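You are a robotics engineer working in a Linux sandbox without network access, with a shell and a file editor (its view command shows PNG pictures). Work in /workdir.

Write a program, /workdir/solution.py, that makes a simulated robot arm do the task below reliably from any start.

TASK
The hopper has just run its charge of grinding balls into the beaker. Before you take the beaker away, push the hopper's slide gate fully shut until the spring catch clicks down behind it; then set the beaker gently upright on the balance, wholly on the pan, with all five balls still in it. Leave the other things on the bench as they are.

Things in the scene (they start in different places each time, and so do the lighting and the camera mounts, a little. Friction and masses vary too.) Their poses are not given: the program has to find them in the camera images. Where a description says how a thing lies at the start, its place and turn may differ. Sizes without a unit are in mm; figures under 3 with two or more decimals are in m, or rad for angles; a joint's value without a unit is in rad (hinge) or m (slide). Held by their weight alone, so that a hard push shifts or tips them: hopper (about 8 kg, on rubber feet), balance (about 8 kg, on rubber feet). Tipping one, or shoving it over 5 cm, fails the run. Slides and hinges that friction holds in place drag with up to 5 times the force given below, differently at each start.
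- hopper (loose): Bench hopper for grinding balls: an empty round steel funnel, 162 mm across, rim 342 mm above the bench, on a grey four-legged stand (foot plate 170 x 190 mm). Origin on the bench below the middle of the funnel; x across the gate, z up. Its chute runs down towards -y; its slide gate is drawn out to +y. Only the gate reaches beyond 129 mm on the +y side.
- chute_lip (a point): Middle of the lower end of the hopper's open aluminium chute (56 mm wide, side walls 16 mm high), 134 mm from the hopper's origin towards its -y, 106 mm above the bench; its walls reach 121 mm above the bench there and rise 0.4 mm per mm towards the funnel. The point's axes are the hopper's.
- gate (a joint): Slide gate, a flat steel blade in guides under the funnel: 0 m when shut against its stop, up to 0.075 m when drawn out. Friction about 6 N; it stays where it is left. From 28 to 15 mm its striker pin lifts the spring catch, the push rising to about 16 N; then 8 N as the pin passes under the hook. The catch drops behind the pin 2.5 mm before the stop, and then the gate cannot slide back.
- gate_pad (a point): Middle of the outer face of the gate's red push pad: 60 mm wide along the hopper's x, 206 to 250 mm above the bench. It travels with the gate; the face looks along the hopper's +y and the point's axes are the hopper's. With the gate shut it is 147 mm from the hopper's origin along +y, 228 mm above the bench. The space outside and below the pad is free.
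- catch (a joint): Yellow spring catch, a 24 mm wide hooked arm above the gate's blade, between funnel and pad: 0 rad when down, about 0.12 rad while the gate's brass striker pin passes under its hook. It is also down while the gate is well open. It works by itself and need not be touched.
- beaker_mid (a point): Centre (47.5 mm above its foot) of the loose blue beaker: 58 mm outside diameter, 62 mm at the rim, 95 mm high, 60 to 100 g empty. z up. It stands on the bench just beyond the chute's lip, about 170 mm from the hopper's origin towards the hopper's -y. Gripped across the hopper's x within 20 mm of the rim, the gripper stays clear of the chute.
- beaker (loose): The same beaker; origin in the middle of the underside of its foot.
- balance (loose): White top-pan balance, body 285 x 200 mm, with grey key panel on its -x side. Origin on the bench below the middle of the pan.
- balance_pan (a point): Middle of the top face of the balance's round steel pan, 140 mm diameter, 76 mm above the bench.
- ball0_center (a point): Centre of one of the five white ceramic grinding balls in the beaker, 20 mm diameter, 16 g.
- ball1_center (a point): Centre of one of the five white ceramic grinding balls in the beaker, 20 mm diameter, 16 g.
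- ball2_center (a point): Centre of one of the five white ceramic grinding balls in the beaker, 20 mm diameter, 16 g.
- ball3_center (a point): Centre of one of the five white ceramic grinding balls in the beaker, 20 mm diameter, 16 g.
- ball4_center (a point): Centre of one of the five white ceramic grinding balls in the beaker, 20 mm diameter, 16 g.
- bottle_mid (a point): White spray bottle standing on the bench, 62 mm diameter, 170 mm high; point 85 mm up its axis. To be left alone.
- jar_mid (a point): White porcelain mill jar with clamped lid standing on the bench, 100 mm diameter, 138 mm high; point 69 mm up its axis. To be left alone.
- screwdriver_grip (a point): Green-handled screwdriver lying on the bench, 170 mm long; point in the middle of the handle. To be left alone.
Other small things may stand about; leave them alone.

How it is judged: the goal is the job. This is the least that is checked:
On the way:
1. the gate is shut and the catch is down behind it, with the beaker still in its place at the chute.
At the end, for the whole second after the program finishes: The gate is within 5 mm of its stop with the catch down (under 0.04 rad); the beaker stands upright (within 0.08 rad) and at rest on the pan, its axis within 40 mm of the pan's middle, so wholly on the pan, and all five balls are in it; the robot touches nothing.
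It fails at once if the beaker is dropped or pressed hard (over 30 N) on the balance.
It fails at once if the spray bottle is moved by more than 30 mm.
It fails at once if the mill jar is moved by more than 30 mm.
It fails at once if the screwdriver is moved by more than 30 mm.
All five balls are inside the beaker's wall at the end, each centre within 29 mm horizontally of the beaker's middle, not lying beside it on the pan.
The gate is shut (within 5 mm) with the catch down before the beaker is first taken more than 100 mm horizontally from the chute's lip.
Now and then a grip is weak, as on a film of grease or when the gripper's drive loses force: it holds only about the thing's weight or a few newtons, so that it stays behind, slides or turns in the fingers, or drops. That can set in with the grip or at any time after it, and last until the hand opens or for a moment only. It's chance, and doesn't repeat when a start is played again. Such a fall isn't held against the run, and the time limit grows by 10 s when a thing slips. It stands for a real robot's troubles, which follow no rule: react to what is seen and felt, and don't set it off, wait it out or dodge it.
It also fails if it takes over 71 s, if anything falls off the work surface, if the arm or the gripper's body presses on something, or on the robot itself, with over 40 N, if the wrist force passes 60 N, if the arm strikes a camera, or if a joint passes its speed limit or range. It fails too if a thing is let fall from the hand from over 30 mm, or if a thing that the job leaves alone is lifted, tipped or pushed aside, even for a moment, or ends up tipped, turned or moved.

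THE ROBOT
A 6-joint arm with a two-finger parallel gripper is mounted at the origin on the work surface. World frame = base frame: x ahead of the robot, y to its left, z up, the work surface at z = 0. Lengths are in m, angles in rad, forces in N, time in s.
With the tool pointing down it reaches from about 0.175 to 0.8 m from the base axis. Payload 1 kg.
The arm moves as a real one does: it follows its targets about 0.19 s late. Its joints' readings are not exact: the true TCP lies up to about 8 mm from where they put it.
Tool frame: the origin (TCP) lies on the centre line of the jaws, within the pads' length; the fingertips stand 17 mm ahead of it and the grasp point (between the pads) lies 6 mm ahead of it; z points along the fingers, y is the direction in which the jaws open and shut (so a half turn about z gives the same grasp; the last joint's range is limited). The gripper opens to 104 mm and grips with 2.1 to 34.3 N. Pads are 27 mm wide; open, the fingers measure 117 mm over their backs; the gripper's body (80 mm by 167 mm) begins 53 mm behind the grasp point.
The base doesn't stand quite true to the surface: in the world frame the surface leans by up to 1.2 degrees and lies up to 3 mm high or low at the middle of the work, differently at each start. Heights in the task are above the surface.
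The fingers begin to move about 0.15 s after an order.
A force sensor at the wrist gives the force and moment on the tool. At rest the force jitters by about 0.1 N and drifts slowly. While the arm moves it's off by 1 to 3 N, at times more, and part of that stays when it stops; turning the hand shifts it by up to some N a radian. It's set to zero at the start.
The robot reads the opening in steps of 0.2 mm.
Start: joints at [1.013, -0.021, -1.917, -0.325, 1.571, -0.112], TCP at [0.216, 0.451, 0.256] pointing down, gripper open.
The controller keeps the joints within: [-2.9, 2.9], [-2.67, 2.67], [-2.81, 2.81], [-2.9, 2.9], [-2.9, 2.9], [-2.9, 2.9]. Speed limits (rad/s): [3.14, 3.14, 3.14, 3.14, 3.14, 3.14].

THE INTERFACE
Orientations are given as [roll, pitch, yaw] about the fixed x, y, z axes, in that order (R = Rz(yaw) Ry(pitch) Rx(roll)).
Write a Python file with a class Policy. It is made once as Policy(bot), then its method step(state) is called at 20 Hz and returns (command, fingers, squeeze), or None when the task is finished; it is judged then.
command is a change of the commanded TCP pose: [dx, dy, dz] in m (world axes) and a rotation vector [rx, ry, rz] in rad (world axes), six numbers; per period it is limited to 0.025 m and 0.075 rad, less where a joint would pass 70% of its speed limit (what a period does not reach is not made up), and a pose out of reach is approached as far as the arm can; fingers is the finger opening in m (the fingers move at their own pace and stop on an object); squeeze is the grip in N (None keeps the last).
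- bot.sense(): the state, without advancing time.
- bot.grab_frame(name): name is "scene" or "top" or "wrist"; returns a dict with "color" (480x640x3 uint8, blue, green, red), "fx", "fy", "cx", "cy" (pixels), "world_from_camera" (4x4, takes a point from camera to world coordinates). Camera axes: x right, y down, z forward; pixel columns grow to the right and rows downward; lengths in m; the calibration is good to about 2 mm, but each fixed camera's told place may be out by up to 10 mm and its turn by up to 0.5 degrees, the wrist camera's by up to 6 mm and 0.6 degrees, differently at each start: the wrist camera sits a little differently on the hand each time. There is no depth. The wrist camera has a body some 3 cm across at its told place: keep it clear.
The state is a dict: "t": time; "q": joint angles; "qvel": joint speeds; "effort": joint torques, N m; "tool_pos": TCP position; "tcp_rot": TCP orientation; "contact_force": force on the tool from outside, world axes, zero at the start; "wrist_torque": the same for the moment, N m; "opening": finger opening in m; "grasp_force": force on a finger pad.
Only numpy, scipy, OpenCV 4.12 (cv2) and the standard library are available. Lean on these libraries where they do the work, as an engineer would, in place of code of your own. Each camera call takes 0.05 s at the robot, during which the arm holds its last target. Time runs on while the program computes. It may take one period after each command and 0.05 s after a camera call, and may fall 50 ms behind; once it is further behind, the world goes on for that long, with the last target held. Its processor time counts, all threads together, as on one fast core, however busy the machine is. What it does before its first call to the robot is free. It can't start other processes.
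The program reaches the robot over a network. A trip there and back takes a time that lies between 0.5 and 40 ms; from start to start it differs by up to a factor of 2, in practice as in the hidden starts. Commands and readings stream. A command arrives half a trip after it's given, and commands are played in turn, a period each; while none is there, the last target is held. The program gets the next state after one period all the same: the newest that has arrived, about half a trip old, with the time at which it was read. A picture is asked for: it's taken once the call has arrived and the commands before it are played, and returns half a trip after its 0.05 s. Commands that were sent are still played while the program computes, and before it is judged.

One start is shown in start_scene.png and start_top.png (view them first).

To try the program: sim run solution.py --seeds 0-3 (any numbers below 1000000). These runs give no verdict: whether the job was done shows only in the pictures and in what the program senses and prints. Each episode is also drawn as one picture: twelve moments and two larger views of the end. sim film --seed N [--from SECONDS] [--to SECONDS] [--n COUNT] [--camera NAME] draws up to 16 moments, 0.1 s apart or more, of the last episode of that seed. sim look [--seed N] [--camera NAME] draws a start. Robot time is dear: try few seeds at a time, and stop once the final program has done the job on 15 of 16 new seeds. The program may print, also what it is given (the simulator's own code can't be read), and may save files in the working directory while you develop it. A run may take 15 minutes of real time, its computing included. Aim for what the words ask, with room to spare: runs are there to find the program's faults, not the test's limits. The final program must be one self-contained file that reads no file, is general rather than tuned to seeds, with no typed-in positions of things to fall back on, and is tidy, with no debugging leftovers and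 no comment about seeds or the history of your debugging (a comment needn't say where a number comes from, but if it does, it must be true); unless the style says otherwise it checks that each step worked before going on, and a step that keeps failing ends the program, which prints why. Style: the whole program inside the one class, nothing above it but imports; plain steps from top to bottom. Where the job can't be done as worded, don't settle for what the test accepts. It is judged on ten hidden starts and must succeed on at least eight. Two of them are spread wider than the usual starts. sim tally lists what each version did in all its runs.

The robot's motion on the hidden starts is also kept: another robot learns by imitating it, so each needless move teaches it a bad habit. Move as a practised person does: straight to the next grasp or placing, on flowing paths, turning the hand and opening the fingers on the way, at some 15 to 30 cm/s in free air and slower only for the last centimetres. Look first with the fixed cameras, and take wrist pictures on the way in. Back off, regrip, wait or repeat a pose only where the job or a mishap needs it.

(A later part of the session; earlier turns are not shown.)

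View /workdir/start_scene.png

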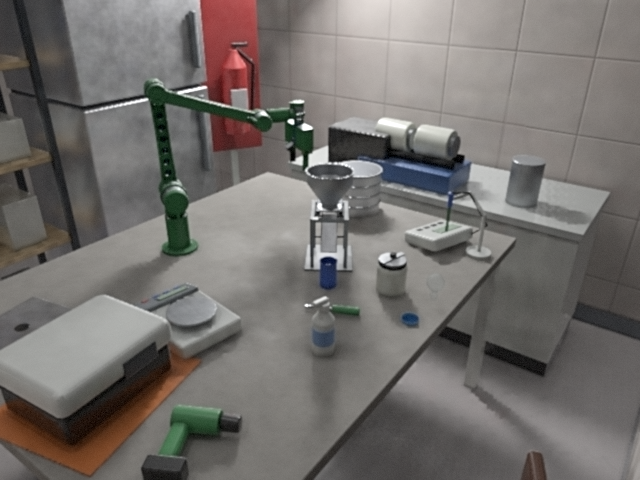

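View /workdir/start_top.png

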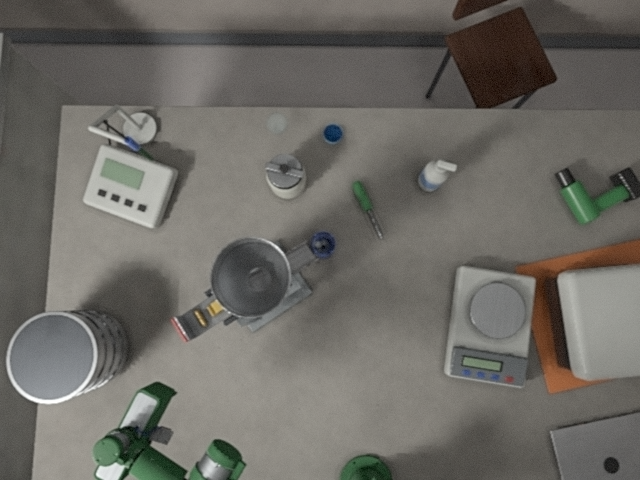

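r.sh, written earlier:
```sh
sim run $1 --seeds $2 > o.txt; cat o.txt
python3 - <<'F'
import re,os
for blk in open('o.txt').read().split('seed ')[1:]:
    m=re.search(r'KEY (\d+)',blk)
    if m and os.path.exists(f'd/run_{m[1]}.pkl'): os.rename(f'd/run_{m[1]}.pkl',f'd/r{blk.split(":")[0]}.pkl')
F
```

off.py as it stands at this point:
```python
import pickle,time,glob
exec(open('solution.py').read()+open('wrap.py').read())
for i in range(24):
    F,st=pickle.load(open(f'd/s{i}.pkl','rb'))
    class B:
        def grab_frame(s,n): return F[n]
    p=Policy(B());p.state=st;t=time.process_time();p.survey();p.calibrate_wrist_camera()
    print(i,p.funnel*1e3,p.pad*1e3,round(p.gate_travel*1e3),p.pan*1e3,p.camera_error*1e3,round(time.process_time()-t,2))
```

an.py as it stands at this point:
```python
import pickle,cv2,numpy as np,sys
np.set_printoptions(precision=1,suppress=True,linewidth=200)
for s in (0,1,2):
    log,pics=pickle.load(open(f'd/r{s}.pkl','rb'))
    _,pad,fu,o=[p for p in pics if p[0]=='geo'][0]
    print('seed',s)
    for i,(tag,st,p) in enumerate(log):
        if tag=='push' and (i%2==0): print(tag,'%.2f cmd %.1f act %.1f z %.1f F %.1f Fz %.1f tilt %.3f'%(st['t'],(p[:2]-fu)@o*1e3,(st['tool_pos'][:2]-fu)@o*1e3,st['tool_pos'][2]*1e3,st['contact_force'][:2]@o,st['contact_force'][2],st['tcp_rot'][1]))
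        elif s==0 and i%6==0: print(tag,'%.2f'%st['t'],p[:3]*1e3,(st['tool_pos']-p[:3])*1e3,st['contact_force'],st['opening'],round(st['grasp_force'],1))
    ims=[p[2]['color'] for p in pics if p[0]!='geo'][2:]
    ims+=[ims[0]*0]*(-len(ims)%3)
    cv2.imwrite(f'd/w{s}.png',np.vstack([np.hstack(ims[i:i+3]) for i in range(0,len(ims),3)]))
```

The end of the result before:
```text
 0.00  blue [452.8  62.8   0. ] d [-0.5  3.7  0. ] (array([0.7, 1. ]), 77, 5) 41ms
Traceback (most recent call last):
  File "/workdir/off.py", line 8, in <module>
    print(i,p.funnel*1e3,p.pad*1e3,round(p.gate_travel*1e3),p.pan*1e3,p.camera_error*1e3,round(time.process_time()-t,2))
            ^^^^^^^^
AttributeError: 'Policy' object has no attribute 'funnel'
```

```bash
cd /workdir; sed -i 's/p.funnel\*1e3,//' off.py; python3 off.py
```

```bash
cd /workdir; cat solution.py wrap.py > dev.py; bash r.sh dev.py 2-5
```

```text
 0.00  blue [452.8  62.8   0. ] d [-0.5  3.7  0. ] (array([0.7, 1. ]), 77, 5) 39ms
0 [572.2 409.  228. ] 53 [ 532. -224.   76.] [-2.1 -1.9  0. ] 0.56
 0.00  blue [509.4  79.4   0. ] d [-8.1  3.4  0. ] (array([1.3, 1.8]), 79, 6) 33ms
1 [518.5 437.1 228. ] 44 [ 640. -202.   76.] [ 3.1 -1.7  0. ] 0.42
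 0.00  blue [529.6  58.6   0. ] d [5.7 6.  0. ] (array([0.5, 1. ]), 75, 6) 35ms
2 [458.2 420.2 228. ] 56 [ 584. -320.   76.] [-1.4 -2.3  0. ] 0.41
 0.00  blue [ 585.8 -149.1   -0. ] d [ 5.6 -1.4 -0. ] (array([0.7, 1.1]), 79, 6) 35ms
3 [558.3 216.6 228. ] 48 [ 548. -328.   76.] [-0.6  1.   0. ] 0.42
 0.00  blue None d None None 19ms
 0.00  blue [519.5  90.8   0. ] d [-6.3 -0.1  0. ] (array([0.8, 1.2]), 75, 5) 36ms
4 [423.2 440.8 228. ] 48 [ 422. -332.   76.] [-0.   4.2  0. ] 0.44
 0.00  blue [471.6  10.    0. ] d [-2.1  6.2  0. ] (array([0.9, 1.2]), 78, 6) 40ms
5 [612.1 355.  228. ] 60 [ 448. -188.   76.] [-2.2  6.5  0. ] 0.37
 0.00  blue [457.8  25.7   0. ] d [1.6 1.7 0. ] (array([1.2, 1.4]), 76, 3) 32ms
6 [455.8 393.8 228. ] 53 [ 398. -244.   76.] [-2.2 -0.2  0. ] 0.42
 0.00  blue [523.4 -88.    0. ] d [1.3 4.6 0. ] (array([0.8, 1.2]), 81, 4) 34ms
7 [641.2 249.7 228. ] 45 [ 476. -264.   76.] [1.3 0.9 0. ] 0.42
 0.00  blue [528.3  12.4   0. ] d [-0.2  0.1  0. ] (array([0.9, 1.4]), 78, 3) 29ms
8 [416.6 356.7 228. ] 45 [ 490. -360.   76.] [ 1.5 -0.2  0. ] 0.41
 0.00  blue [576.1 -74.4  -0. ] d [-3.5 -1.3 -0. ] (array([0.4, 0.9]), 76, 5) 36ms
9 [665.9 279.2 228. ] 46 [ 606. -244.   76.] [-3.4  0.9  0. ] 0.43
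 0.00  blue [505.4 -60.2   0. ] d [-5.9  3.   0. ] (array([1. , 1.4]), 78, 6) 37ms
10 [579.3 307.3 228. ] 60 [ 554. -248.   76.] [ 3.8 -0.5  0. ] 0.43
 0.00  blue [ 422.8 -109.5    0. ] d [ 2.6 -1.7  0. ] (array([0.8, 1.6]), 83, 4) 31ms
11 [518.2 243.  228. ] 47 [ 566. -310.   76.] [-2.3 -2.1  0. ] 0.41
 0.00  blue [544.7  34.3   0. ] d [ 4.6 -1.9  0. ] (array([0.4, 0.9]), 77, 6) 34ms
12 [557.4 407.8 228. ] 55 [ 616. -244.   76.] [-0.3  2.   0. ] 0.4
 0.00  blue [479.   31.8   0. ] d [-1.3  2.6  0. ] (array([1.2, 1.6]), 76, 4) 33ms
13 [434.5 409.9 228. ] 66 [ 592. -264.   76.] [-4.   0.5  0. ] 0.41
 0.00  blue [603.4 -79.5   0. ] d [ 4.9 -5.6  0. ] (array([0.5, 1.2]), 81, 6) 36ms
14 [540.2 295.5 228. ] 57 [ 554. -244.   76.] [-2.3 -1.5  0. ] 0.41
 0.00  blue [ 447.7 -111.7    0. ] d [1.7 0.5 0. ] (array([0.8, 1.3]), 81, 3) 30ms
15 [541.1 242.7 228. ] 50 [ 652. -294.   76.] [4.6 0.6 0. ] 0.4
 0.00  blue [559.8  26.4   0. ] d [ 3.1 -5.7  0. ] (array([0.6, 1.1]), 76, 5) 33ms
16 [476.5 394.7 228. ] 54 [ 434. -362.   76.] [-0.3 -3.2  0. ] 0.41
 0.00  blue [437.2 -81.1  -0. ] d [-2.1  4.6 -0. ] (array([0.4, 0.8]), 77, 6) 31ms
17 [462.7 286.7 228. ] 56 [ 584. -294.   76.] [0.1 3.4 0. ] 0.35
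 0.00  blue [537.3  32.2   0. ] d [8.8 3.6 0. ] (array([0.7, 1.2]), 77, 8) 29ms
18 [593.9 400.  228. ] 60 [ 452. -208.   76.] [-1.8 -3.3  0. ] 0.31
 0.00  blue [515.3   9.5   0. ] d [12.2  3.7  0. ] (array([0.9, 1.1]), 79, 7) 24ms
19 [627.1 355.1 228. ] 54 [ 566. -170.   76.] [2.7 0.2 0. ] 0.29
 0.00  blue [580.3 -86.7   0. ] d [-4.3 -7.6  0. ] (array([0.6, 1. ]), 82, 7) 38ms
20 [651.9 278.8 228. ] 47 [ 444. -282.   76.] [-0.7  0.8  0. ] 0.4
 0.00  blue [555.6 -35.2  -0. ] d [-3.3 -1.4 -0. ] (array([1.1, 5.7]), 105, 4) 31ms
21 [578.6 333.5 228. ] 51 [ 422. -292.   76.] [-0.8  2.9  0. ] 0.39
 0.00  blue [624.5 -20.1   0. ] d [-4.7  1.8  0. ] (array([1.2, 1.6]), 83, 5) 38ms
22 [617.8 350.9 228. ] 56 [ 454. -250.   76.] [-1.   0.3  0. ] 0.43
 0.00  blue [ 427.4 -100.6    0. ] d [ 2.7 -3.3  0. ] (array([0.7, 1.3]), 81, 4) 35ms
23 [584.6 237.2 228. ] 54 [ 510. -302.   76.] [-1.5 -1.7  0. ] 0.42
```

```text
seed 2: ran (15.18 s, 0.07 s of it while the program computed)
  peaks (forces smoothed over 0.04 s; joint_speed as a share of its limit): {'wrist_N': 21.69, 'joint_speed': 0.37}
  printed:
     0.00  blue [529.6  58.5   0. ] d [5.7 5.8 0. ] (array([0.6, 1. ]), 75, 6) 40ms
     1.09 reach_pad red [447.2 413.2 227.4] d [-11.1  -6.9  -0.6] (array([0.3, 0.6]), 78, 13) 32ms
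     3.91 pushed, travel 56.2
     6.71 reach_beaker blue [513.4  59.5  -8.4] d [-16.2   1.   -8.4] (array([0.4, 1.5]), 121, 13) 52ms
     7.12 reach_beaker blue [514.5  60.4  -8.5] d [ 1.1  0.9 -0.1] (array([0.6, 1.6]), 115, 6) 36ms
     8.24 grip blue [515.1  60.8  -7.3] d [-1.1 -0.9 -2.7] (array([1., 2.]), 127, 6) 32ms
     8.61 carry blue [512.1  58.4  -4.3] d [-1.5 -1.4 -1.2] (array([1.2, 2.5]), 127, 9) 48ms
     8.97 carry blue [515.2  52.5  45.2] d [-1.5 -0.2  0.8] (array([1.1, 2.4]), 123, 5) 28ms
     9.33 carry blue [521.7  13.7  95.1] d [-1.1 -3.7 -2. ] (array([1.2, 2.6]), 122, 11) 48ms
     9.70 carry blue [533.  -63.4 105.7] d [-0.7 -4.  -2.9] (array([1. , 2.4]), 123, 9) 36ms
     10.06 carry blue [ 544.5 -141.7  107.4] d [-0.6 -4.1 -3.1] (array([0.9, 2. ]), 125, 10) 44ms
     10.43 carry blue [ 555.8 -219.5  104.6] d [-0.8 -3.1 -4.1] (array([0.9, 1.9]), 124, 10) 36ms
     13.68 let_go blue [ 570.4 -318.2   61.9] d [ 0.4 -1.7 -1.1] (array([0.6, 1.8]), 140, 8) 47ms
    Done: the gate is latched and the beaker stands on the pan.
    KEY 365517
seed 3: ran (14.67 s, 0.09 s of it while the program computed)
  peaks (forces smoothed over 0.04 s; joint_speed as a share of its limit): {'wrist_N': 21.99, 'joint_speed': 0.33}
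  printed:
     0.00  blue [ 586.6 -151.2   -0. ] d [ 6.4 -3.5 -0. ] (array([1.5, 5.5]), 112, 5) 36ms
     1.66 reach_pad red [552.3 223.9 224.7] d [-6.   6.4 -3.3] (array([0.3, 0.5]), 151, 10) 32ms
     4.53 pushed, travel 48.8
     7.38 reach_beaker blue [ 580.1 -137.2   -9.7] d [-6.5 14.  -9.7] (array([0.4, 0.9]), 120, 11) 48ms
     7.79 reach_beaker blue [ 580.1 -137.7   -8.1] d [ 0.1 -0.5  1.7] (array([0.5, 0.9]), 114, 4) 36ms
     8.91 grip blue [ 580.6 -138.2   -7.6] d [ 0.5 -2.7 -3.4] (array([0.5, 1.3]), 136, 8) 28ms
     9.27 carry blue [ 577.7 -139.3   -5.8] d [-0.1 -2.6 -3.2] (array([0.5, 1.1]), 137, 8) 42ms
     9.62 carry blue [ 580.2 -146.6   46.3] d [ 0.2 -2.  -2.1] (array([1. , 1.7]), 135, 7) 43ms
     9.98 carry blue [ 572.4 -182.    98.4] d [-0.5 -1.8 -5. ] (array([1. , 1.8]), 130, 7) 43ms
     10.34 carry blue None d [-0.7 -3.3 -3.9] (array([ 3.1, 10.3]), 152, 6) 40ms
     13.20 let_go blue [ 543.2 -317.1   67.2] d [ 2.3 -5.3  0.2] (array([0.6, 1.4]), 150, 8) 40ms
    Done: the gate is latched and the beaker stands on the pan.
    KEY 740009
seed 4: ran (14.72 s, 0.1 s of it while the program computed)
  peaks (forces smoothed over 0.04 s; joint_speed as a share of its limit): {'wrist_N': 19.2, 'joint_speed': 0.4}
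  printed:
     0.00  blue None d None None 18ms
     0.00  blue [519.6  90.7   0. ] d [-6.2 -0.2  0. ] (array([0.8, 1.2]), 76, 5) 36ms
     1.07 reach_pad red [421.6 438.5 228. ] d [-1.6 -2.3  0. ] (array([0.4, 0.7]), 124, 9) 36ms
     3.83 pushed, travel 47.6
     6.63 reach_beaker blue [519.5  93.3  -3.8] d [-0.1  2.6 -3.8] (array([0.5, 1.9]), 122, 6) 28ms
     7.05 reach_beaker blue [520.5  93.1  -2.1] d [ 1.  -0.2  1.7] (array([0.8, 1.5]), 116, 4) 24ms
     8.17 grip blue [521.   93.1  -3.1] d [-1.6  1.  -2.2] (array([2.1, 4. ]), 115, 5) 32ms
     8.53 carry blue [518.3  92.6   1.2] d [-1.6  0.6 -0. ] (array([2.4, 4.7]), 117, 7) 48ms
     8.90 carry blue [521.7  85.6  49. ] d [-2.5  2.2 -1.1] (array([1.6, 4.6]), 113, 9) 44ms
     9.26 carry blue [514.5  47.8 102.4] d [-2.1 -0.7  0.5] (array([2. , 4.7]), 115, 8) 32ms
     9.62 carry blue [496.9 -28.  112. ] d [-2.3 -0.8 -0.3] (array([1.7, 3.9]), 116, 11) 47ms
     9.97 carry blue [ 476.8 -103.9  111.3] d [-2.6 -0.1 -2.2] (array([1.7, 4. ]), 115, 6) 28ms
     10.33 carry blue [ 458.4 -180.9  111.7] d [-2.7 -0.1 -2.2] (array([1.3, 3.2]), 108, 9) 48ms
     10.69 carry blue None d [-2.3  1.8 -7.2] (array([2.8, 5.3]), 118, 7) 41ms
     13.25 let_go blue [ 424.9 -331.5   78.6] d [ 0.6 -2.2  2.4] (array([1.5, 3.8]), 122, 4) 32ms
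    Done: the gate is latched and the beaker stands on the pan.
    KEY 117188
seed 5: ran (14.96 s, 0.07 s of it while the program computed)
  peaks (forces smoothed over 0.04 s; joint_speed as a share of its limit): {'wrist_N': 22.92, 'joint_speed': 0.4}
  printed:
     0.00  blue [471.5  10.1   0. ] d [-1.8  6.1  0. ] (array([0.9, 1.3]), 79, 6) 28ms
     1.79 reach_pad red [607.2 356.2 228. ] d [-5.1  1.7 -0. ] (array([0.2, 0.6]), 72, 9) 36ms
     4.76 pushed, travel 60.1
     7.56 reach_beaker blue [468.6  10.3  -4.8] d [-2.9  0.3 -4.8] (array([0.4, 1.3]), 121, 7) 40ms
     7.97 reach_beaker blue [469.4  10.6  -5. ] d [ 0.9  0.3 -0.2] (array([1. , 1.6]), 114, 4) 24ms
     9.07 grip blue [470.2  11.4  -6.7] d [-1.1  0.7 -3.6] (array([1.1, 2. ]), 140, 6) 36ms
     9.43 carry blue [467.2   9.   -2.7] d [-1.4  0.5 -3.2] (array([1.2, 2.3]), 140, 7) 40ms
     9.79 carry blue [464.3   3.4  44.7] d [-1.4  1.  -1.1] (array([1.2, 2.4]), 140, 6) 38ms
     10.16 carry blue [461.8 -30.8  96.4] d [-1.4  0.1 -4.5] (array([1.3, 2.5]), 141, 6) 40ms
     10.53 carry blue [ 454.8 -104.9  100.6] d [-0.5  1.3 -8.9] (array([1.4, 3.1]), 147, 6) 40ms
     13.48 let_go blue [ 446.  -191.4   69.8] d [-1.4 -4.2  1.3] (array([2.2, 6.1]), 118, 6) 36ms
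    Done: the gate is latched and the beaker stands on the pan.
    KEY 931239
seed 2 drawn, picture: /workdir/pics/film_31_2.png
seed 3 drawn, picture: /workdir/pics/film_31_3.png
seed 4 drawn, picture: /workdir/pics/film_31_4.png
seed 5 drawn, picture: /workdir/pics/film_31_5.png
4 run
```

```bash
cd /workdir; cat > an.py <<'E'
import pickle,sys
exec(open('solution.py').read())
np.set_printoptions(precision=1,suppress=True,linewidth=200)
mode=sys.argv[1];ims=[];P=Policy(None)
for s in sys.argv[2:]:
    log,pics,V=pickle.load(open(f'd/r{s}.pkl','rb'));o=V['outward'];print('seed',s)
    if mode=='push':
        I=[i for i,l in enumerate(log) if l[0]=='push_gate']
        for i in I[:-16:4]+list(range(I[-16],I[-1]+10)):
            tag,st,p=log[i];print(tag,'%.2f cmd %.1f act %.1f z %.1f %.1f F %.1f Fz %.1f'%(st['t'],(p[:3]-V['pad'])@o*1e3,(st['tool_pos']-V['pad'])@o*1e3,p[2]*1e3,st['tool_pos'][2]*1e3,st['contact_force']@o,st['contact_force'][2]))
    elif mode=='pics':
        w=[p for p in pics if p[1]=='wrist'][3:-1]
        for p in [w[0],w[1],w[-2],w[-1]]:
            im=p[2]['color'].copy()
            for c in P.outlines(P.colour_mask(p[2],'blue'),20): im[c[:,1],c[:,0]]=(0,255,255)
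            ims.append(im[60:440,130:560])
    else:
        for i,(tag,st,p) in enumerate(log):
            if tag in mode.split(','): print(tag,'%.2f'%st['t'],st['tool_pos']*1e3,(st['tool_pos']-p[:3])*1e3,'v %.0f'%(np.linalg.norm(st['tool_pos']-log[i-1][1]['tool_pos'])*1e3/max(1e-3,st['t']-log[i-1][1]['t'])),st['contact_force'],round(st['opening']*1e3,1),round(st['grasp_force'],1))
if ims: cv2.imwrite('d/z.png',np.vstack([np.hstack(ims[i:i+4]) for i in range(0,len(ims),4)]))
E
python3 an.py push 4 5; python3 an.py grip,carry,set_down,let_go 5; python3 an.py pics 2 3 4 5
```

View /workdir/d/z.png

```text
seed 4
push_gate 1.68 cmd 33.5 act 47.1 z 240.0 250.7 F -0.5 Fz 0.4
push_gate 1.88 cmd 23.5 act 35.0 z 240.0 241.3 F -0.5 Fz 0.4
push_gate 2.08 cmd 13.5 act 26.6 z 240.0 241.0 F -0.4 Fz 0.6
push_gate 2.28 cmd 3.5 act 16.7 z 240.0 240.9 F 0.2 Fz 0.6
push_gate 2.48 cmd -6.5 act 12.9 z 237.0 241.6 F 10.1 Fz -1.7
push_gate 2.68 cmd -16.5 act 4.3 z 234.0 241.4 F 10.7 Fz 2.7
push_gate 2.88 cmd -26.5 act -3.8 z 231.8 241.3 F 13.7 Fz 6.2
push_gate 3.03 cmd -34.0 act -9.0 z 231.8 241.3 F 14.6 Fz 7.7
push_gate 3.08 cmd -36.5 act -10.9 z 231.8 241.3 F 15.0 Fz 7.7
push_gate 3.13 cmd -37.4 act -12.9 z 231.8 241.3 F 16.4 Fz 8.6
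push_gate 3.18 cmd -38.3 act -14.9 z 231.8 241.4 F 16.2 Fz 8.5
push_gate 3.23 cmd -39.2 act -18.2 z 231.8 241.2 F 12.5 Fz 8.6
push_gate 3.28 cmd -40.1 act -21.0 z 231.8 241.1 F 12.2 Fz 9.8
push_gate 3.33 cmd -41.0 act -22.7 z 231.8 241.1 F 11.9 Fz 9.9
push_gate 3.38 cmd -41.9 act -24.6 z 231.8 241.0 F 11.2 Fz 10.0
push_gate 3.43 cmd -42.8 act -27.8 z 231.8 240.7 F 6.8 Fz 8.4
push_gate 3.48 cmd -43.7 act -29.1 z 231.8 240.1 F 10.6 Fz 8.6
push_gate 3.53 cmd -44.6 act -30.0 z 231.8 240.1 F 10.5 Fz 9.1
push_gate 3.58 cmd -45.5 act -30.9 z 231.8 240.1 F 10.5 Fz 9.4
push_gate 3.63 cmd -46.4 act -31.3 z 231.8 240.2 F 11.3 Fz 8.6
push_gate 3.68 cmd -47.3 act -31.4 z 231.8 240.3 F 12.5 Fz 8.5
push_gate 3.73 cmd -48.2 act -31.5 z 231.8 240.4 F 13.6 Fz 8.4
push_gate 3.78 cmd -49.1 act -31.6 z 231.8 240.4 F 15.0 Fz 7.7
reach_beaker 3.83 cmd -46.8 act -31.7 z 232.1 240.5 F 16.2 Fz 7.5
reach_beaker 3.88 cmd -43.8 act -31.8 z 232.7 240.6 F 17.4 Fz 6.8
reach_beaker 3.93 cmd -39.3 act -31.8 z 233.7 240.6 F 17.7 Fz 6.6
reach_beaker 3.98 cmd -33.4 act -31.8 z 235.7 240.6 F 17.7 Fz 6.8
reach_beaker 4.03 cmd -26.4 act -31.8 z 239.0 240.7 F 16.7 Fz 4.4
reach_beaker 4.08 cmd -19.0 act -31.6 z 244.4 240.6 F 13.0 Fz 3.6
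reach_beaker 4.13 cmd -12.0 act -31.3 z 252.4 240.5 F 8.5 Fz 2.4
reach_beaker 4.18 cmd -6.7 act -30.8 z 263.4 240.4 F 2.5 Fz 0.0
reach_beaker 4.23 cmd -3.8 act -29.3 z 276.4 240.8 F -1.3 Fz -1.1
seed 5
push_gate 2.41 cmd 33.5 act 48.3 z 240.0 251.3 F -0.8 Fz -0.6
push_gate 2.61 cmd 23.5 act 36.5 z 240.0 240.8 F 0.8 Fz -0.6
push_gate 2.81 cmd 13.5 act 28.4 z 240.0 240.9 F 1.0 Fz -0.1
push_gate 3.01 cmd 3.5 act 17.1 z 240.0 241.5 F 0.3 Fz -0.7
push_gate 3.21 cmd -6.5 act 12.0 z 237.0 242.1 F 12.8 Fz -2.7
push_gate 3.41 cmd -16.5 act 2.7 z 234.0 241.8 F 12.7 Fz -0.8
push_gate 3.61 cmd -26.5 act -6.4 z 232.5 241.6 F 13.1 Fz 2.4
push_gate 3.81 cmd -36.5 act -15.4 z 232.5 241.5 F 15.8 Fz 2.4
push_gate 3.96 cmd -44.0 act -21.7 z 232.5 241.5 F 17.4 Fz 2.0
push_gate 4.01 cmd -44.9 act -23.9 z 232.5 241.5 F 18.3 Fz 1.6
push_gate 4.06 cmd -45.8 act -26.1 z 232.5 241.5 F 19.0 Fz 2.0
push_gate 4.11 cmd -46.7 act -29.3 z 232.5 241.3 F 15.2 Fz 2.8
push_gate 4.16 cmd -47.6 act -31.9 z 232.5 241.2 F 14.7 Fz 2.2
push_gate 4.21 cmd -48.5 act -33.5 z 232.5 241.2 F 14.8 Fz 2.8
push_gate 4.26 cmd -49.4 act -35.0 z 232.5 241.2 F 14.9 Fz 3.0
push_gate 4.31 cmd -50.3 act -36.7 z 232.5 241.1 F 12.3 Fz 3.7
push_gate 4.36 cmd -51.2 act -38.6 z 232.5 240.9 F 10.3 Fz 4.5
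push_gate 4.41 cmd -52.1 act -40.1 z 232.5 240.9 F 10.7 Fz 4.5
push_gate 4.46 cmd -53.0 act -40.3 z 232.5 241.0 F 13.4 Fz 3.3
push_gate 4.51 cmd -53.9 act -41.0 z 232.5 241.0 F 12.9 Fz 3.2
push_gate 4.56 cmd -54.8 act -41.9 z 232.5 241.0 F 12.9 Fz 3.1
push_gate 4.61 cmd -55.7 act -42.7 z 232.5 241.0 F 12.9 Fz 2.9
push_gate 4.66 cmd -56.6 act -43.0 z 232.5 241.1 F 15.5 Fz 2.3
push_gate 4.71 cmd -57.5 act -43.2 z 232.5 241.2 F 17.5 Fz 1.6
reach_beaker 4.76 cmd -55.3 act -43.3 z 232.8 241.3 F 19.7 Fz 0.8
reach_beaker 4.81 cmd -52.3 act -43.5 z 233.4 241.4 F 21.3 Fz 0.0
reach_beaker 4.86 cmd -47.9 act -43.6 z 234.5 241.5 F 22.4 Fz -0.0
reach_beaker 4.91 cmd -42.1 act -43.6 z 236.6 241.5 F 22.1 Fz -0.7
reach_beaker 4.96 cmd -35.3 act -43.6 z 240.1 241.6 F 20.5 Fz -2.2
reach_beaker 5.01 cmd -28.3 act -43.3 z 245.9 241.4 F 15.9 Fz -1.8
reach_beaker 5.06 cmd -22.1 act -42.7 z 254.5 241.1 F 9.0 Fz -0.9
reach_beaker 5.11 cmd -17.7 act -42.1 z 265.7 240.9 F 2.3 Fz -1.2
reach_beaker 5.16 cmd -15.6 act -39.1 z 278.8 242.1 F 0.9 Fz -0.8
seed 5
grip 8.53 [470.9   8.4  92.2] [ 1.5 -2.2 16.3] v 105 [ 0.4 -3.1 -1.2] 103.7 0.0
grip 8.57 [471.    8.6  88. ] [ 1.5 -2.1 12. ] v 85 [ 1.6 -2.4 -0.4] 103.7 0.0
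grip 8.62 [471.    8.9  84.7] [ 1.6 -1.8  8.7] v 67 [ 0.8 -2.7 -0.6] 103.7 0.0
grip 8.68 [471.1   9.2  82.3] [ 1.6 -1.4  6.3] v 49 [ 1.1 -3.1 -0.6] 103.7 0.0
grip 8.72 [471.1   9.5  80.7] [ 1.7 -1.1  4.7] v 32 [ 1.4 -3.2 -0.7] 103.7 0.0
grip 8.78 [471.2   9.8  79.7] [ 1.8 -0.9  3.7] v 21 [ 1.2 -3.1 -0.3] 103.7 0.0
grip 8.82 [471.2  10.   79. ] [ 1.8 -0.7  3. ] v 14 [ 0.6 -3.1 -0.3] 99.1 0.0
grip 8.88 [471.3  10.2  78.6] [ 1.8 -0.5  2.6] v 9 [ 0.7 -3.1  0. ] 88.1 0.0
grip 8.93 [471.3  10.3  78.3] [ 1.8 -0.3  2.3] v 7 [ 0.7 -3.3 -0.2] 74.9 0.0
grip 8.97 [471.2  10.6  78.1] [ 1.8 -0.1  2.1] v 7 [-0.4 -3.   0.4] 61.0 1.4
grip 9.03 [471.2  10.7  78. ] [1.8 0.1 2. ] v 3 [-0.3 -3.   1. ] 59.1 28.0
carry 9.07 [471.3  10.7  78. ] [2.1 0.7 1. ] v 1 [-0.5 -3.2  1.2] 59.1 28.0
carry 9.18 [471.3  10.7  78. ] [ 2.6  2.  -1.2] v 1 [-0.7 -3.2  1.9] 59.1 28.0
carry 9.23 [471.3  10.7  77.9] [ 3.3  3.7 -4.8] v 0 [-0.8 -3.2  2. ] 59.1 28.0
carry 9.28 [471.3  10.7  78. ] [ 4.   5.5 -9.8] v 2 [ 0.6 -3.3  0.8] 59.1 28.0
carry 9.33 [470.5  10.4  78. ] [  4.    7.1 -16.2] v 16 [ 1.5 -2.6 -1.2] 59.1 28.0
carry 9.38 [469.2   9.6  78.8] [  3.2   7.7 -23.6] v 33 [ 0.4 -2.7 -2.8] 59.1 28.0
carry 9.43 [468.6   8.4  81.5] [  2.8   7.1 -30.5] v 62 [ 0.5 -2.7 -2.8] 59.1 28.0
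carry 9.54 [466.8   5.4  90.9] [  1.1   4.1 -32.3] v 92 [ 0.6 -3.6 -2.5] 59.1 28.0
carry 9.59 [466.4   4.4  95.3] [  0.7   3.1 -40.3] v 91 [ 0.3 -3.7 -1.5] 59.1 28.0
carry 9.64 [465.7   3.6 100.4] [ -0.    2.3 -48.4] v 103 [ 0.7 -3.6 -2.5] 59.1 28.0
carry 9.69 [465.4   3.1 107.3] [ -0.4   1.7 -54.6] v 140 [ 1.  -3.3 -1.9] 59.1 28.0
carry 9.74 [465.5   2.7 116.3] [  0.1   5.6 -57.7] v 179 [ 1.9 -3.9 -2.6] 59.1 28.0
carry 9.79 [465.7   2.4 126.7] [  1.6  16.2 -54.4] v 210 [ 1.2 -4.5 -2.5] 59.1 28.0
carry 9.91 [466.8   0.4 153.2] [  4.   26.5 -32.1] v 228 [ 0.6 -2.4 -1. ] 59.1 28.0
carry 9.96 [466.7  -1.1 161.4] [  5.2  37.9 -26.5] v 167 [ 0.2 -1.8 -1.7] 59.1 28.0
carry 10.01 [465.8  -5.  167.8] [  5.7  47.  -21.8] v 150 [ 0.5 -2.  -1.1] 59.1 28.0
carry 10.06 [465.  -11.6 173.4] [  6.3  53.4 -17.2] v 175 [ 1.  -3.  -1.1] 59.1 28.0
carry 10.11 [464.2 -20.5 178.2] [  6.8  57.6 -13. ] v 202 [ 1.4 -2.4 -1. ] 59.1 28.0
carry 10.16 [463.2 -30.9 181.9] [ 7.2 60.2 -9.5] v 222 [ 0.3 -2.6 -1. ] 59.1 28.0
carry 10.28 [460.4 -57.7 187.1] [ 5.8 46.5 -4.3] v 235 [ 0.6 -4.1 -3. ] 59.1 28.0
carry 10.32 [459.1 -67.5 188.2] [ 5.8 49.6 -2.9] v 199 [ 0.2 -3.3 -1.3] 59.1 28.0
carry 10.38 [458.1 -75.2 189.2] [ 6.1 54.2 -1.2] v 156 [-0.3 -3.6 -2. ] 59.1 28.0
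carry 10.43 [457.7 -83.2 190.3] [ 6.8 57.3  1. ] v 163 [ 1.1 -0.7 -1.7] 59.1 28.0
carry 10.47 [456.4 -95.  190.6] [ 6.6 55.6  2.7] v 237 [ 0.6 -3.1 -1.9] 59.1 28.0
carry 10.53 [ 455.3 -106.2  190.6] [ 6.5 53.4  4.6] v 225 [ 0.1 -2.7 -1.3] 59.1 28.0
carry 10.63 [ 452.6 -130.5  189.4] [ 4.6 37.   5.8] v 226 [ 1.3 -2.5 -1.9] 59.1 28.0
carry 10.68 [ 451.  -140.   188.6] [ 3.7 34.2  7.7] v 193 [-0.8 -3.6 -2.6] 59.1 28.0
carry 10.73 [ 450.5 -146.7  187.8] [ 3.7 32.8 10. ] v 136 [ 1.  -2.6 -1.3] 59.1 28.0
carry 10.78 [ 450.  -153.2  186.4] [ 3.6 30.3 12.2] v 132 [ 1.6 -2.7 -1.9] 59.1 28.0
carry 10.83 [ 449.7 -159.4  184.8] [ 3.7 26.5 14.1] v 128 [ 1.  -2.2 -2.3] 59.1 28.0
carry 10.88 [ 449.  -166.2  182.6] [ 3.1 20.8 15. ] v 144 [ 0.1 -3.8 -1.7] 59.1 28.0
carry 10.93 [ 448.4 -172.5  180. ] [ 2.5 14.9 14.7] v 136 [ 0.2 -3.  -1.6] 59.1 28.0
carry 10.98 [ 447.7 -178.2  177.2] [ 1.8  9.2 13.2] v 129 [ 0.6 -2.8 -1. ] 59.1 28.0
set_down 11.03 [ 447.  -182.4  174.2] [ 1.1  5.  11. ] v 105 [-0.1 -3.4 -0.8] 59.1 28.0
set_down 11.08 [ 447.2 -184.6  171.7] [1.3 2.8 9.3] v 65 [ 1.1 -2.8 -1.7] 59.1 28.0
set_down 11.13 [ 447.6 -186.2  170. ] [1.7 1.2 8.3] v 48 [ 0.7 -3.  -1.9] 59.1 28.0
set_down 11.18 [ 448.  -187.2  168.7] [2.1 0.3 7.7] v 34 [ 1.  -3.2 -2.2] 59.1 28.0
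set_down 11.23 [ 448.1 -187.5  167.4] [ 2.2 -0.1  7.2] v 28 [ 0.9 -3.4 -2. ] 59.1 28.0
set_down 11.28 [ 448.1 -187.4  166.1] [2.2 0.  6.6] v 26 [ 0.2 -2.9 -2.3] 59.1 28.0
set_down 11.33 [ 448.3 -186.9  164.9] [2.3 0.5 6.2] v 25 [ 0.9 -3.5 -1.9] 59.1 28.0
set_down 11.38 [ 448.5 -186.1  163.9] [2.6 1.3 5.9] v 27 [ 0.7 -2.9 -2. ] 59.1 28.0
set_down 11.43 [ 448.7 -185.7  163. ] [2.7 1.8 5.8] v 20 [ 0.3 -3.3 -1.4] 59.1 28.0
set_down 11.48 [ 448.5 -185.9  162.1] [2.6 1.5 5.6] v 19 [ 0.5 -3.1 -1.7] 59.1 28.0
set_down 11.53 [ 448.4 -186.1  161.2] [2.4 1.3 5.5] v 18 [ 0.7 -3.4 -1.6] 59.1 28.0
set_down 11.58 [ 448.2 -186.3  160.4] [2.3 1.1 5.4] v 17 [ 1.  -2.8 -1.9] 59.1 28.0
set_down 11.63 [ 448.1 -186.5  159.6] [2.2 0.9 5.4] v 17 [ 1.  -2.7 -1.6] 59.1 28.0
set_down 11.68 [ 448.  -186.7  158.8] [2.1 0.7 5.3] v 16 [ 0.8 -3.5 -1.5] 59.1 28.0
set_down 11.73 [ 447.9 -186.8  158. ] [2.  0.6 5.3] v 16 [ 0.7 -3.2 -1.8] 59.1 28.0
set_down 11.78 [ 447.8 -187.   157.2] [1.9 0.5 5.2] v 16 [ 0.2 -3.3 -1.9] 59.1 28.0
set_down 11.83 [ 447.8 -187.1  156.5] [1.9 0.3 5.2] v 15 [ 0.5 -3.2 -1.6] 59.1 28.0
set_down 11.88 [ 447.7 -187.1  155.7] [1.8 0.3 5.2] v 16 [ 0.7 -3.5 -1.5] 59.1 28.0
set_down 11.93 [ 447.7 -187.2  154.9] [1.8 0.2 5.2] v 15 [ 0.8 -3.3 -1.7] 59.1 28.0
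set_down 11.98 [ 447.7 -187.2  154.2] [1.7 0.2 5.2] v 15 [ 0.8 -3.1 -1.9] 59.1 28.0
set_down 12.03 [ 447.7 -187.3  153.4] [1.7 0.1 5.2] v 15 [ 0.8 -3.3 -1.4] 59.1 28.0
set_down 12.08 [ 447.6 -187.3  152.6] [1.7 0.1 5.2] v 15 [ 0.8 -2.9 -2. ] 59.1 28.0
set_down 12.13 [ 447.6 -187.3  151.9] [1.7 0.1 5.2] v 15 [ 1.2 -3.2 -1.6] 59.1 28.0
set_down 12.18 [ 447.6 -187.3  151.1] [1.7 0.1 5.2] v 15 [ 0.9 -3.5 -1.4] 59.1 28.0
set_down 12.23 [ 447.7 -187.3  150.4] [1.7 0.1 1.4] v 14 [-1.  -2.9  1.6] 59.1 28.0
let_go 12.28 [ 448.1 -187.5  150.3] [ 2.2 -0.1  1.4] v 10 [ 0.2 -3.1  0.6] 59.1 28.0
let_go 12.33 [ 448.3 -187.7  150.3] [ 2.4 -0.2  1.3] v 5 [-0.2 -3.2  1.4] 59.1 28.0
let_go 12.38 [ 448.3 -187.7  150.3] [ 2.4 -0.2  1.3] v 0 [-0.1 -3.2  1.4] 59.1 28.0
let_go 12.43 [ 448.3 -187.6  150.3] [ 2.4 -0.2  1.3] v 1 [ 0.3 -3.4  1.3] 59.1 28.0
let_go 12.48 [ 447.8 -187.4  149.7] [1.8 0.  0.7] v 17 [ 0.8 -2.8 -1.1] 63.8 0.0
let_go 12.53 [ 447.7 -187.3  149.6] [1.7 0.1 0.7] v 2 [ 0.8 -3.5  0. ] 74.7 0.0
let_go 12.58 [ 447.5 -187.2  149.4] [1.6 0.2 0.5] v 6 [ 0.5 -3.2 -0.5] 87.8 0.0
let_go 12.63 [ 447.5 -187.2  149.5] [1.6 0.2 0.5] v 1 [ 0.8 -3.4 -0.2] 98.1 0.0
let_go 12.68 [ 447.4 -187.2  149.5] [ 1.5  0.3 -0.6] v 2 [ 0.6 -3.5 -0.4] 101.7 0.0
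let_go 12.73 [ 447.4 -187.1  149.6] [ 1.5  0.3 -2.9] v 2 [ 0.6 -3.1 -0.3] 103.1 0.0
let_go 12.78 [ 447.4 -187.1  149.7] [ 1.4  0.3 -6.7] v 3 [ 0.7 -3.4 -0.2] 103.4 0.0
let_go 12.83 [ 447.2 -187.   150. ] [  1.2   0.5 -11.7] v 7 [ 0.9 -3.2 -0.5] 103.6 0.0
let_go 12.88 [ 446.8 -186.7  150.7] [  0.8   0.7 -17.8] v 17 [ 0.4 -3.3 -0.9] 103.7 0.0
let_go 12.93 [ 446.6 -186.6  152.6] [  0.7   0.8 -24.1] v 39 [ 0.9 -3.6 -1.2] 103.7 0.0
let_go 12.98 [ 446.8 -186.7  155.9] [  0.8   0.7 -30.1] v 67 [-0.2 -3.1 -1.1] 103.7 0.0
let_go 13.03 [ 447.  -186.9  160.6] [  1.    0.6 -34.2] v 93 [-0.  -3.4 -0.9] 103.7 0.0
let_go 13.08 [ 447.1 -187.   166.5] [  1.2   0.4 -36.1] v 118 [ 1.  -2.9 -0.7] 103.7 0.0
let_go 13.13 [ 447.3 -187.1  173.5] [  1.4   0.3 -35.9] v 139 [ 0.4 -2.4 -1.4] 103.7 0.0
let_go 13.18 [ 447.5 -187.2  181.2] [  1.6   0.2 -33.9] v 154 [ 0.4 -3.5 -1.6] 103.7 0.0
let_go 13.23 [ 447.7 -187.4  189.1] [  1.7   0.1 -30.8] v 158 [ 0.  -2.9 -1.4] 103.7 0.0
let_go 13.28 [ 447.8 -187.4  196.7] [  1.9  -0.  -26.9] v 153 [ 0.5 -2.5 -1. ] 103.7 0.0
let_go 13.33 [ 447.8 -187.5  203.8] [  1.9  -0.  -22.6] v 141 [ 0.7 -2.3 -0.4] 103.7 0.0
let_go 13.38 [ 447.8 -187.5  210.1] [  1.9  -0.1 -18.1] v 126 [ 0.1 -3.  -0.1] 103.7 0.0
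let_go 13.43 [ 447.8 -187.5  215.5] [  1.9  -0.  -13.5] v 109 [ 1.  -3.2  0.1] 103.7 0.0
seed 2
seed 3
seed 4
seed 5
```

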